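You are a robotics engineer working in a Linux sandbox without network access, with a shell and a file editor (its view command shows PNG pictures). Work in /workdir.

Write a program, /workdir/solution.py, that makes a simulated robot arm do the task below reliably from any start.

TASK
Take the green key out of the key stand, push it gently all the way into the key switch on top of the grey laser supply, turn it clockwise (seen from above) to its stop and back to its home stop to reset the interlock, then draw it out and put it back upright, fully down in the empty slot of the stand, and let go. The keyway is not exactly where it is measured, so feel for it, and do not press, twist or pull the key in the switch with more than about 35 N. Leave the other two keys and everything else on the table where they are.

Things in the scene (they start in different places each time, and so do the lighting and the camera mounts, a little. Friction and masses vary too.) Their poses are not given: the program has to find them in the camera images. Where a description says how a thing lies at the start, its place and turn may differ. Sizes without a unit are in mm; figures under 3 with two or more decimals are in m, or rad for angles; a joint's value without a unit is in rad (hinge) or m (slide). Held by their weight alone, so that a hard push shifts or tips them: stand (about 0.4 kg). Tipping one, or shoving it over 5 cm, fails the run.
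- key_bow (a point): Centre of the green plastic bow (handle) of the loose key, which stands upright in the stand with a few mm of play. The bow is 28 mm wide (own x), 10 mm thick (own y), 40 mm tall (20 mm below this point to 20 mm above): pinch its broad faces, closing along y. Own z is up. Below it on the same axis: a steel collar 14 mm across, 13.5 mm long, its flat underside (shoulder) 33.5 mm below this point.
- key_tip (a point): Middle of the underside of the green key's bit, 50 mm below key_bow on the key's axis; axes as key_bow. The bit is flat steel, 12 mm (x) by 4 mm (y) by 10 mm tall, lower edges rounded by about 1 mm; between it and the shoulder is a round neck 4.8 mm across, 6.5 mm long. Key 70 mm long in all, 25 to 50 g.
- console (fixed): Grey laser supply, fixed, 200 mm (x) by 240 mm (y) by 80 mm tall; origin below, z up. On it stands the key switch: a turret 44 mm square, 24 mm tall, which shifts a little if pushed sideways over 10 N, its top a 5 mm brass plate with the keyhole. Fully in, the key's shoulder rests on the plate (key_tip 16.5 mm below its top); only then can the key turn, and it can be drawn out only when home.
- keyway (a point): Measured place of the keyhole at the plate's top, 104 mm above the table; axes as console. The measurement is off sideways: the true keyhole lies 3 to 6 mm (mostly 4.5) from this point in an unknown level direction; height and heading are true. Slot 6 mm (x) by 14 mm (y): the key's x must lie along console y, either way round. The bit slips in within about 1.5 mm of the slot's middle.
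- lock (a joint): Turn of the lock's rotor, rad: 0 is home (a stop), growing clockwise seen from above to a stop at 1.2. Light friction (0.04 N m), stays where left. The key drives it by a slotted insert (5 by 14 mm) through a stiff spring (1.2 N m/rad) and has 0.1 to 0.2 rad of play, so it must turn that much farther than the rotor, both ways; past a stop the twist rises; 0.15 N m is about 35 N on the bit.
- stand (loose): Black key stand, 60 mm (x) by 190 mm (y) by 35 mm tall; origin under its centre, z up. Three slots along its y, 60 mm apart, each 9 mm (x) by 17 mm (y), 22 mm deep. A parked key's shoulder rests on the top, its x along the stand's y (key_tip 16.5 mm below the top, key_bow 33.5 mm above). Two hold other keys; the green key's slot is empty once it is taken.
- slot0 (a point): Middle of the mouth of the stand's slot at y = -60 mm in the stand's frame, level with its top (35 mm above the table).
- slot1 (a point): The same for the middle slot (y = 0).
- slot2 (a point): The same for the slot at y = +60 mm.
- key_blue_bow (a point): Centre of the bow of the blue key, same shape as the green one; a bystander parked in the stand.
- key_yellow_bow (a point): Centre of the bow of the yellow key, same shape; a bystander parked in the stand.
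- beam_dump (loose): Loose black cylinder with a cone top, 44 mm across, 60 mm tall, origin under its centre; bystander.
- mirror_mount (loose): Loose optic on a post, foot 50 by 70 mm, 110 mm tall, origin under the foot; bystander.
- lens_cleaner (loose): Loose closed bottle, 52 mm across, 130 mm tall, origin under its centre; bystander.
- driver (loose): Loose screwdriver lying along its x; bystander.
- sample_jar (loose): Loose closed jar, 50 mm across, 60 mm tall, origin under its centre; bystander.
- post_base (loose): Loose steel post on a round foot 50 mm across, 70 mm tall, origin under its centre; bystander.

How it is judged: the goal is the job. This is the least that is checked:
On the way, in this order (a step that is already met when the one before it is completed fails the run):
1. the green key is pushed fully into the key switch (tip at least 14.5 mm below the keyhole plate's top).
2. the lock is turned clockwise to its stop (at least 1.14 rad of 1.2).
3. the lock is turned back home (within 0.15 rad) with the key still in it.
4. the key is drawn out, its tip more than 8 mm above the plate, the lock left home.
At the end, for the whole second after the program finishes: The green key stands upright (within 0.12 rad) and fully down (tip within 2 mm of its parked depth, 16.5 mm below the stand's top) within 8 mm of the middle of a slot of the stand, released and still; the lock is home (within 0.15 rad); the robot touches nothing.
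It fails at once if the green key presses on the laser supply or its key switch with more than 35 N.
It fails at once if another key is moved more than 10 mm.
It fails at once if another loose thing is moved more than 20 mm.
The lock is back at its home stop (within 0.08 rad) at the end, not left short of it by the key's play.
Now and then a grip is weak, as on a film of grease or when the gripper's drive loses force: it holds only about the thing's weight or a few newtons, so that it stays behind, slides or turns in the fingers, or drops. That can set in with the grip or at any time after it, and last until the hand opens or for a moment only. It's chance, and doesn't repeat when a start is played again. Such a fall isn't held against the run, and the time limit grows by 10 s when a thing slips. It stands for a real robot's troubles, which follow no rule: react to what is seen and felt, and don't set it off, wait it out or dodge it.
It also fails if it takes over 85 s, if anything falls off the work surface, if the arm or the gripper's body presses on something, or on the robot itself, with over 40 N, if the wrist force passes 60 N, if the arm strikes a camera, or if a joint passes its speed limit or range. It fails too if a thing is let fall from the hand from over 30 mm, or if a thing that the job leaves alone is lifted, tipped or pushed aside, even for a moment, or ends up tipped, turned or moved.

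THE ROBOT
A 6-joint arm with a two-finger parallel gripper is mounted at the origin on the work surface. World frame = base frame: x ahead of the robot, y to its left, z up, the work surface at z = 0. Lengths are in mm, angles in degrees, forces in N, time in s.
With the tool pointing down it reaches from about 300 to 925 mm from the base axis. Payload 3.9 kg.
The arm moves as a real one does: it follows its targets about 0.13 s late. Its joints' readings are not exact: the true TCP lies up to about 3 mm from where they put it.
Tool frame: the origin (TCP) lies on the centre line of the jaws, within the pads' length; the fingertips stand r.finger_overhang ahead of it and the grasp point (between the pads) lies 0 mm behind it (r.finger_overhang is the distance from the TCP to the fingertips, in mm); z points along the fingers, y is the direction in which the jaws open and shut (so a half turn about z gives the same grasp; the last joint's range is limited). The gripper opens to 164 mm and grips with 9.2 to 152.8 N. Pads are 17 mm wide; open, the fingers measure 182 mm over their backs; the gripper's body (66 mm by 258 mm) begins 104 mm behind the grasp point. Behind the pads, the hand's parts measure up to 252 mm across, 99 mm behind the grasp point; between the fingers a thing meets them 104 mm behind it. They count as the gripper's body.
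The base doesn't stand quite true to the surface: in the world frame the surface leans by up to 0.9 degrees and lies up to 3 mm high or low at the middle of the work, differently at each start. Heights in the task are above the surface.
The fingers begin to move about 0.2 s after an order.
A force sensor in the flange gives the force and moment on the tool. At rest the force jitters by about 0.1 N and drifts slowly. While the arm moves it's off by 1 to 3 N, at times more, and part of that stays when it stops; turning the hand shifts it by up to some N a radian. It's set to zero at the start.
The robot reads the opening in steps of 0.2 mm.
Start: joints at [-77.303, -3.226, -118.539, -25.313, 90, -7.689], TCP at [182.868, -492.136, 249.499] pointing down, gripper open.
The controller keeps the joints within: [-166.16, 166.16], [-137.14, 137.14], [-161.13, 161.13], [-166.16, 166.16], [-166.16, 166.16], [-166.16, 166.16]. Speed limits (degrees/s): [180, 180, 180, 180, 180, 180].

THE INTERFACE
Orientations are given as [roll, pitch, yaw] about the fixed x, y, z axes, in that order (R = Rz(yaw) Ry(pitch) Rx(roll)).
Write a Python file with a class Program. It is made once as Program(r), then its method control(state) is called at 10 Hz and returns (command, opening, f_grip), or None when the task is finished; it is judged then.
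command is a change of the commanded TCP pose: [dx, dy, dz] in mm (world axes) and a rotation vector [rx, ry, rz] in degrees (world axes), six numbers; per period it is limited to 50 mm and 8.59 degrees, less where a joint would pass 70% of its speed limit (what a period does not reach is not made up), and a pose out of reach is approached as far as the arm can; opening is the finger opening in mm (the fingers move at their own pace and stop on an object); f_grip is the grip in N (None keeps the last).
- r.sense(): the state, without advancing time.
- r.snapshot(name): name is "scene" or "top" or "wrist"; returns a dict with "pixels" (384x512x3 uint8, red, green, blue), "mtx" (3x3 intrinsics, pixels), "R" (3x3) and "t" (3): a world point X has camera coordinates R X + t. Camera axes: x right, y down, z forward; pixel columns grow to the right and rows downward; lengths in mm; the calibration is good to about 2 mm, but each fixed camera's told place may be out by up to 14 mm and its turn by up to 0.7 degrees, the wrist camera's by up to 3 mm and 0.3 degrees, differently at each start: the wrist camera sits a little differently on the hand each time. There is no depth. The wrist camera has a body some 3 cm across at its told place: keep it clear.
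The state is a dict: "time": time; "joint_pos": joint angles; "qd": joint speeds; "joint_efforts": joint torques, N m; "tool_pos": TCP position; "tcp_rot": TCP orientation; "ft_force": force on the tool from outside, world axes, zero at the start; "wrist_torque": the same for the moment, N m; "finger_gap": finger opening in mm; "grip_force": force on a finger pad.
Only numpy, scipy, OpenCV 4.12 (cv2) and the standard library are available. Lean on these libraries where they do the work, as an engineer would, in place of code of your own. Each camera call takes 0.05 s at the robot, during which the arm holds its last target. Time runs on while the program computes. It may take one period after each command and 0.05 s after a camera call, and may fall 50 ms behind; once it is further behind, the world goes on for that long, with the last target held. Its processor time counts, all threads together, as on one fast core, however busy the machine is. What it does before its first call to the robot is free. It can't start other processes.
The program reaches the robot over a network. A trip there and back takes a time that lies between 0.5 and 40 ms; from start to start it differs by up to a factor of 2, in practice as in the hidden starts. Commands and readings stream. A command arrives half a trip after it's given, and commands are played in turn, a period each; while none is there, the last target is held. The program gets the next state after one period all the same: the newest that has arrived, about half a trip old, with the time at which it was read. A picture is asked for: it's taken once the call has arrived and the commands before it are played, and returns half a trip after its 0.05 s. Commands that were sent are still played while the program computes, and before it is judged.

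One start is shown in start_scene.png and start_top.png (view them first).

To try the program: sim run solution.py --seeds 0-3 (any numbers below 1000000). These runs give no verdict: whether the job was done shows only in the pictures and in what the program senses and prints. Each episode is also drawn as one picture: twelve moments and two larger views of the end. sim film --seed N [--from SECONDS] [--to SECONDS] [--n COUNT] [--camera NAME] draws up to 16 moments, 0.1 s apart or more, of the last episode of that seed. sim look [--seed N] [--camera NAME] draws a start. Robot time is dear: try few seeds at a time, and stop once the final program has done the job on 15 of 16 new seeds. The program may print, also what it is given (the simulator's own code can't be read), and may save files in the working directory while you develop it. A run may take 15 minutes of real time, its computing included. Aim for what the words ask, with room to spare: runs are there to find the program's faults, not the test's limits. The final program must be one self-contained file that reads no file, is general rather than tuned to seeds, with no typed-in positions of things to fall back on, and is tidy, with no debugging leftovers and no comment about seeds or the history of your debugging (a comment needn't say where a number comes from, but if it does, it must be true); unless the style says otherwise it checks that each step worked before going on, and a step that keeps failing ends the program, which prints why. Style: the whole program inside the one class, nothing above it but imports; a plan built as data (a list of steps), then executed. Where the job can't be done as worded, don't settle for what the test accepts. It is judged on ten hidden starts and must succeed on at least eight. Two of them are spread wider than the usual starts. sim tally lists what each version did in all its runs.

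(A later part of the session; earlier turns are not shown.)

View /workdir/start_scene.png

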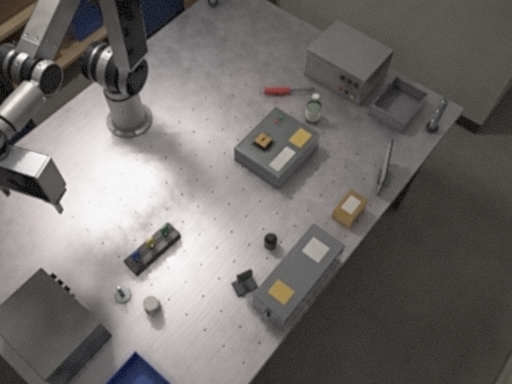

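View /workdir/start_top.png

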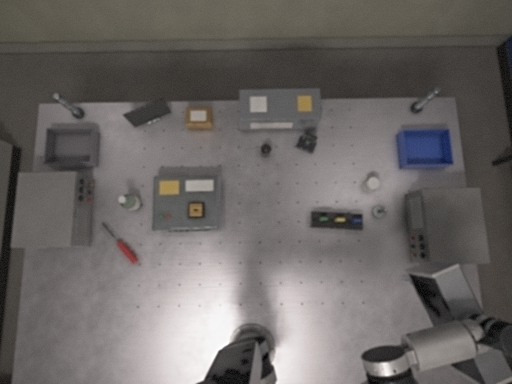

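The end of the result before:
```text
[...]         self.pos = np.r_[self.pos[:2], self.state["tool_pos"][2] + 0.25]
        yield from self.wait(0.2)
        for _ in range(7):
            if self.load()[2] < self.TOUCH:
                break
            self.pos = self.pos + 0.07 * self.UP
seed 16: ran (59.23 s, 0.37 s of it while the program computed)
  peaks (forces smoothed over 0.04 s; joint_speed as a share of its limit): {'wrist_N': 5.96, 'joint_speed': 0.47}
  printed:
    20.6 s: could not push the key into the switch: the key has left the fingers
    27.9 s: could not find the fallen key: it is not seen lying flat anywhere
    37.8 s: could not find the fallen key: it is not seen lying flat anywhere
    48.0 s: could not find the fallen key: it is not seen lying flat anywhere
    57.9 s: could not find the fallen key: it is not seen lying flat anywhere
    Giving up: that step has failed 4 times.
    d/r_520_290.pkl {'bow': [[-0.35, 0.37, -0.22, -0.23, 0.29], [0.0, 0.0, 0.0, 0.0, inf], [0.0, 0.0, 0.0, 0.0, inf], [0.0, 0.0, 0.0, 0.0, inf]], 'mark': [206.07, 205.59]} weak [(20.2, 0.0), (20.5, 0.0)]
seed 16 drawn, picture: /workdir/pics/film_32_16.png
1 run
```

```bash
cd /workdir; python3 - <<'E'
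import pickle,cv2,numpy as np
sh,log,v=pickle.load(open('d/r_520_290.pkl','rb'))
im=[s['pixels'][:240,:,::-1] for s in sh if s['step'] and s['step'].startswith('find')][:9]
cv2.imwrite('m.png',np.vstack([np.hstack(im[i:i+3]) for i in (0,3,6)]))
E
```

View /workdir/m.png

View /workdir/pics/film_32_16.png

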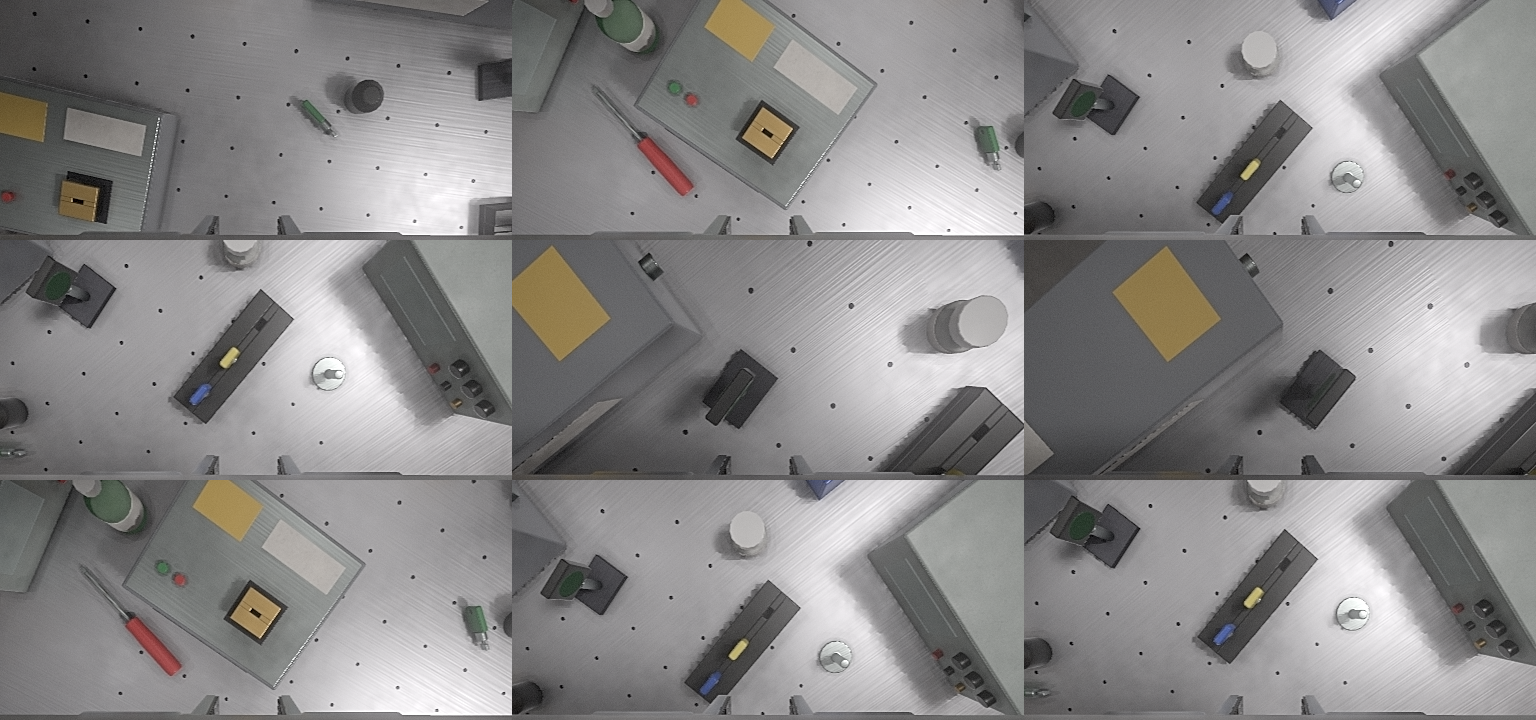

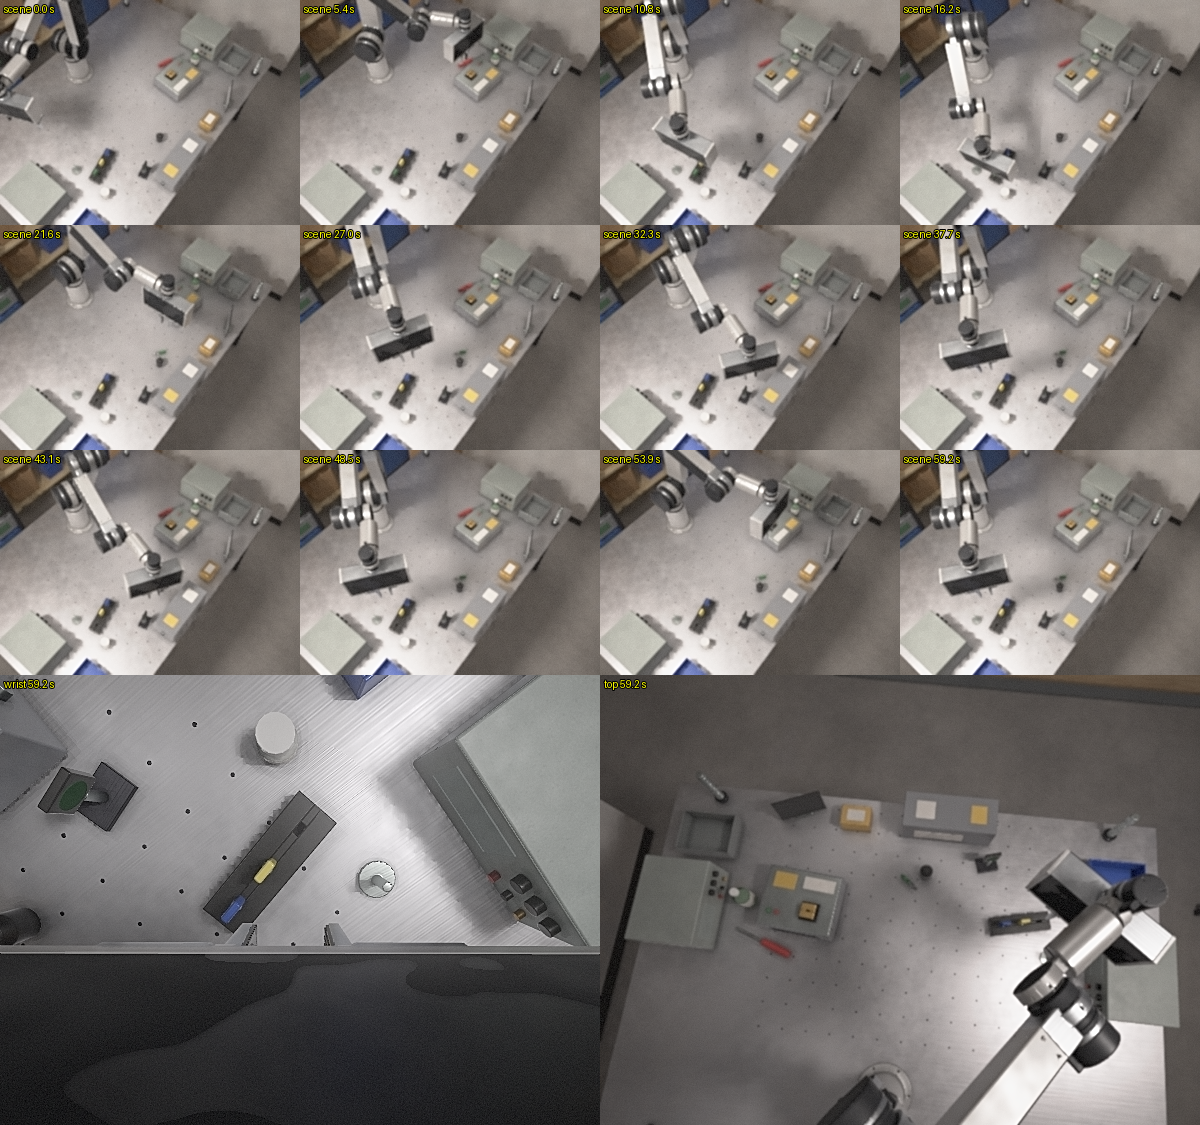

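```bash
cd /workdir; sim run drop.py --seeds 106 | cut -c1-250; sim run solution.py --seeds 200-207
```

```text
seed 106: ran (83.2 s, 0.36 s of it while the program computed)
  peaks (forces smoothed over 0.04 s; joint_speed as a share of its limit): {'wrist_N': 13.09, 'joint_speed': 0.7}
  printed:
    17.6 s: could not push the key into the switch: the key has left the fingers
    d/r_580_40.pkl {'bow': [[-0.96, -0.56, 0.95, -0.24, 0.49], [0.81, -4.09, -4.01, 0.4, 0.49], [-1.33, -0.22, 0.48, -1.04, 0.45]], 'mark': [202.68, 202.58, 203.45, 202.84, 203.39, 203.55, 203.33, 202.9, 203.48], 'seat': [6.26, 0.33, -1.05, -0.11], '
    Interlock reset and key put back.
    d/r_580_40.pkl {'bow': [[-0.96, -0.56, 0.95, -0.24, 0.49], [0.81, -4.09, -4.01, 0.4, 0.49], [-1.33, -0.22, 0.48, -1.04, 0.45], [-0.69, 0.08, 0.22, -0.28, 0.46]], 'mark': [202.68, 202.58, 203.45, 202.84, 203.39, 203.55, 203.33, 202.9, 203.48], 'se
seed 106 drawn, picture: /workdir/pics/film_33_106.png
1 run
seed 200: ran (49.32 s, 0.36 s of it while the program computed)
  peaks (forces smoothed over 0.04 s; joint_speed as a share of its limit): {'wrist_N': 9.82, 'joint_speed': 0.47}
  printed:
    Interlock reset and key put back.
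seed 201: ran (50.77 s, 0.4 s of it while the program computed)
  peaks (forces smoothed over 0.04 s; joint_speed as a share of its limit): {'wrist_N': 13.63, 'joint_speed': 0.48}
  printed:
    Interlock reset and key put back.
seed 202: ran (49.98 s, 0.4 s of it while the program computed)
  peaks (forces smoothed over 0.04 s; joint_speed as a share of its limit): {'wrist_N': 10.92, 'joint_speed': 0.48}
  printed:
    Interlock reset and key put back.
seed 203: ran (49.39 s, 0.33 s of it while the program computed)
  peaks (forces smoothed over 0.04 s; joint_speed as a share of its limit): {'wrist_N': 9.23, 'joint_speed': 0.47}
  printed:
    Interlock reset and key put back.
seed 204: ran (57.59 s, 0.38 s of it while the program computed)
  peaks (forces smoothed over 0.04 s; joint_speed as a share of its limit): {'wrist_N': 12.64, 'joint_speed': 0.48}
  printed:
    16.1 s: could not lift the key from the stand: the grip has gone slack
    Interlock reset and key put back.
seed 205: ran (49.94 s, 0.36 s of it while the program computed)
  peaks (forces smoothed over 0.04 s; joint_speed as a share of its limit): {'wrist_N': 9.36, 'joint_speed': 0.47}
  printed:
    Interlock reset and key put back.
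seed 206: ran (50.17 s, 0.38 s of it while the program computed)
  peaks (forces smoothed over 0.04 s; joint_speed as a share of its limit): {'wrist_N': 11.45, 'joint_speed': 0.47}
  printed:
    Interlock reset and key put back.
seed 207: ran (48.75 s, 0.37 s of it while the program computed)
  peaks (forces smoothed over 0.04 s; joint_speed as a share of its limit): {'wrist_N': 7.25, 'joint_speed': 0.47}
  printed:
    Interlock reset and key put back.
seed 200 drawn, picture: /workdir/pics/film_41_200.png
seed 201 drawn, picture: /workdir/pics/film_41_201.png
seed 202 drawn, picture: /workdir/pics/film_41_202.png
seed 203 drawn, picture: /workdir/pics/film_41_203.png
seed 204 drawn, picture: /workdir/pics/film_41_204.png
seed 205 drawn, picture: /workdir/pics/film_41_205.png
seed 206 drawn, picture: /workdir/pics/film_41_206.png
seed 207 drawn, picture: /workdir/pics/film_41_207.png
8 run
```

```bash
cd /workdir; sim run solution.py --seeds 208-215 | grep -v drawn; sim tally; python3 - <<'E'
import cv2,glob,numpy as np
im=[cv2.imread(glob.glob(f'pics/film_*_{s}.png')[0])[675:955,100:500] for s in range(200,216)]
cv2.imwrite('m.png',np.vstack([np.hstack(im[i:i+4]) for i in range(0,16,4)]))
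E
```

View /workdir/m.png

```text
seed 208: ran (50.88 s, 0.4 s of it while the program computed)
  peaks (forces smoothed over 0.04 s; joint_speed as a share of its limit): {'wrist_N': 9.98, 'joint_speed': 0.47}
  printed:
    Interlock reset and key put back.
seed 209: ran (49.76 s, 0.38 s of it while the program computed)
  peaks (forces smoothed over 0.04 s; joint_speed as a share of its limit): {'wrist_N': 10.73, 'joint_speed': 0.47}
  printed:
    Interlock reset and key put back.
seed 210: ran (54.27 s, 0.39 s of it while the program computed)
  peaks (forces smoothed over 0.04 s; joint_speed as a share of its limit): {'wrist_N': 9.3, 'joint_speed': 0.48}
  printed:
    Interlock reset and key put back.
seed 211: ran (49.98 s, 0.37 s of it while the program computed)
  peaks (forces smoothed over 0.04 s; joint_speed as a share of its limit): {'wrist_N': 10.52, 'joint_speed': 0.47}
  printed:
    Interlock reset and key put back.
seed 212: ran (50.15 s, 0.38 s of it while the program computed)
  peaks (forces smoothed over 0.04 s; joint_speed as a share of its limit): {'wrist_N': 9.62, 'joint_speed': 0.47}
  printed:
    Interlock reset and key put back.
seed 213: ran (49.94 s, 0.38 s of it while the program computed)
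  peaks (forces smoothed over 0.04 s; joint_speed as a share of its limit): {'wrist_N': 11.17, 'joint_speed': 0.48}
  printed:
    Interlock reset and key put back.
seed 214: ran (50.65 s, 0.38 s of it while the program computed)
  peaks (forces smoothed over 0.04 s; joint_speed as a share of its limit): {'wrist_N': 12.02, 'joint_speed': 0.48}
  printed:
    Interlock reset and key put back.
seed 215: ran (50.16 s, 0.38 s of it while the program computed)
  peaks (forces smoothed over 0.04 s; joint_speed as a share of its limit): {'wrist_N': 16.13, 'joint_speed': 0.48}
  printed:
    Interlock reset and key put back.
8 run
version 1, p0.py: 2 runs, on seeds 1-2; peak wrist force 0 N, highest fall 0 mm, largest shift of a thing to be left alone 0 mm
version 2, p1.py: 3 runs, on seeds 10,13,25; peak wrist force 2 N, highest fall 0 mm, largest shift of a thing to be left alone 0 mm
version 3, dev.py: 2 runs, on seeds 10,13; peak wrist force 13 N, highest fall 0 mm, largest shift of a thing to be left alone 0 mm
version 4, dev.py: 4 runs, on seeds 10,12-13,25; peak wrist force 13 N, highest fall 0 mm, largest shift of a thing to be left alone 7 mm
version 5, dev.py: 3 runs, on seeds 12-13,25; peak wrist force 10 N, highest fall 0 mm, largest shift of a thing to be left alone 0 mm
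version 6, drop.py: 3 runs, on seeds 14,16,20; peak wrist force 14 N, highest fall 117 mm, largest shift of a thing to be left alone 1 mm
version 7, dev.py: 8 runs, on seeds 100-107; peak wrist force 14 N, highest fall 0 mm, largest shift of a thing to be left alone 0 mm
version 8, off.py: 3 runs, on seeds 102-103,105; peak wrist force 17 N, highest fall 0 mm, largest shift of a thing to be left alone 0 mm
version 9, drop.py: 3 runs, on seeds 16,101,106; peak wrist force 41 N, highest fall 115 mm, largest shift of a thing to be left alone 0 mm
version 10, drop.py: 2 runs, on seeds 16,106; peak wrist force 13 N, highest fall 103 mm, largest shift of a thing to be left alone 0 mm
version 11, solution.py as it stands: 16 runs, on seeds 200-215; peak wrist force 16 N, highest fall 0 mm, largest shift of a thing to be left alone 0 mm
```

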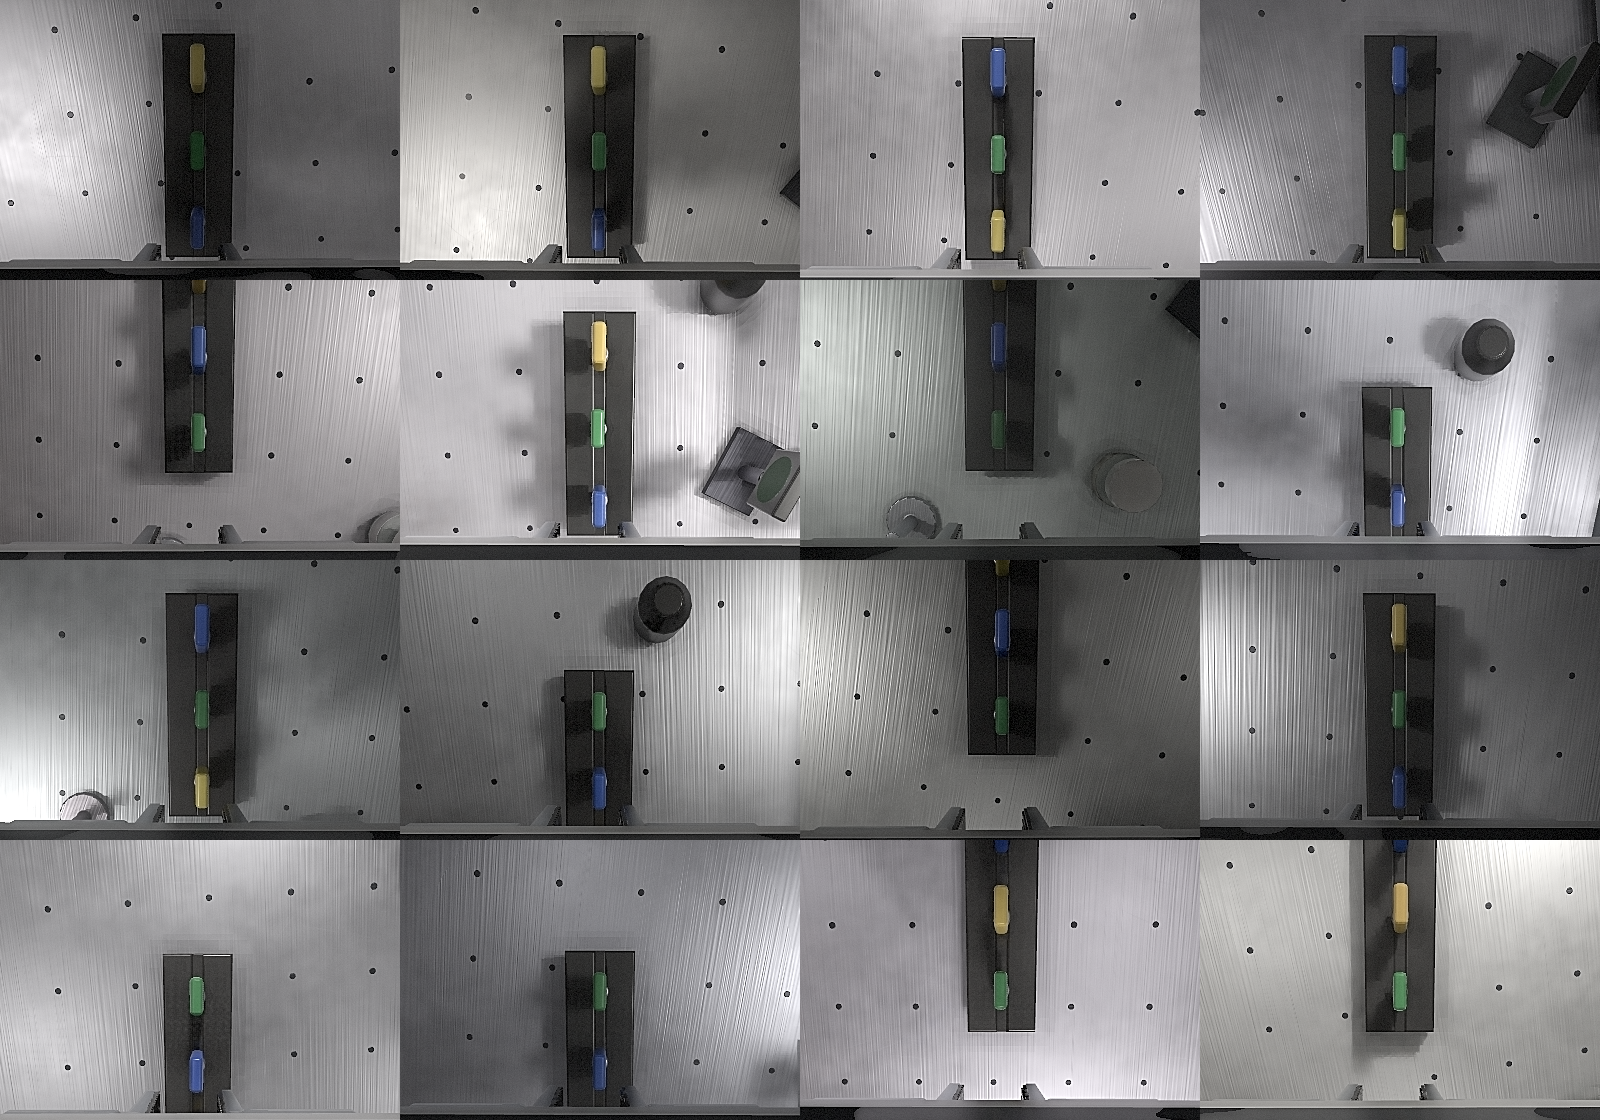

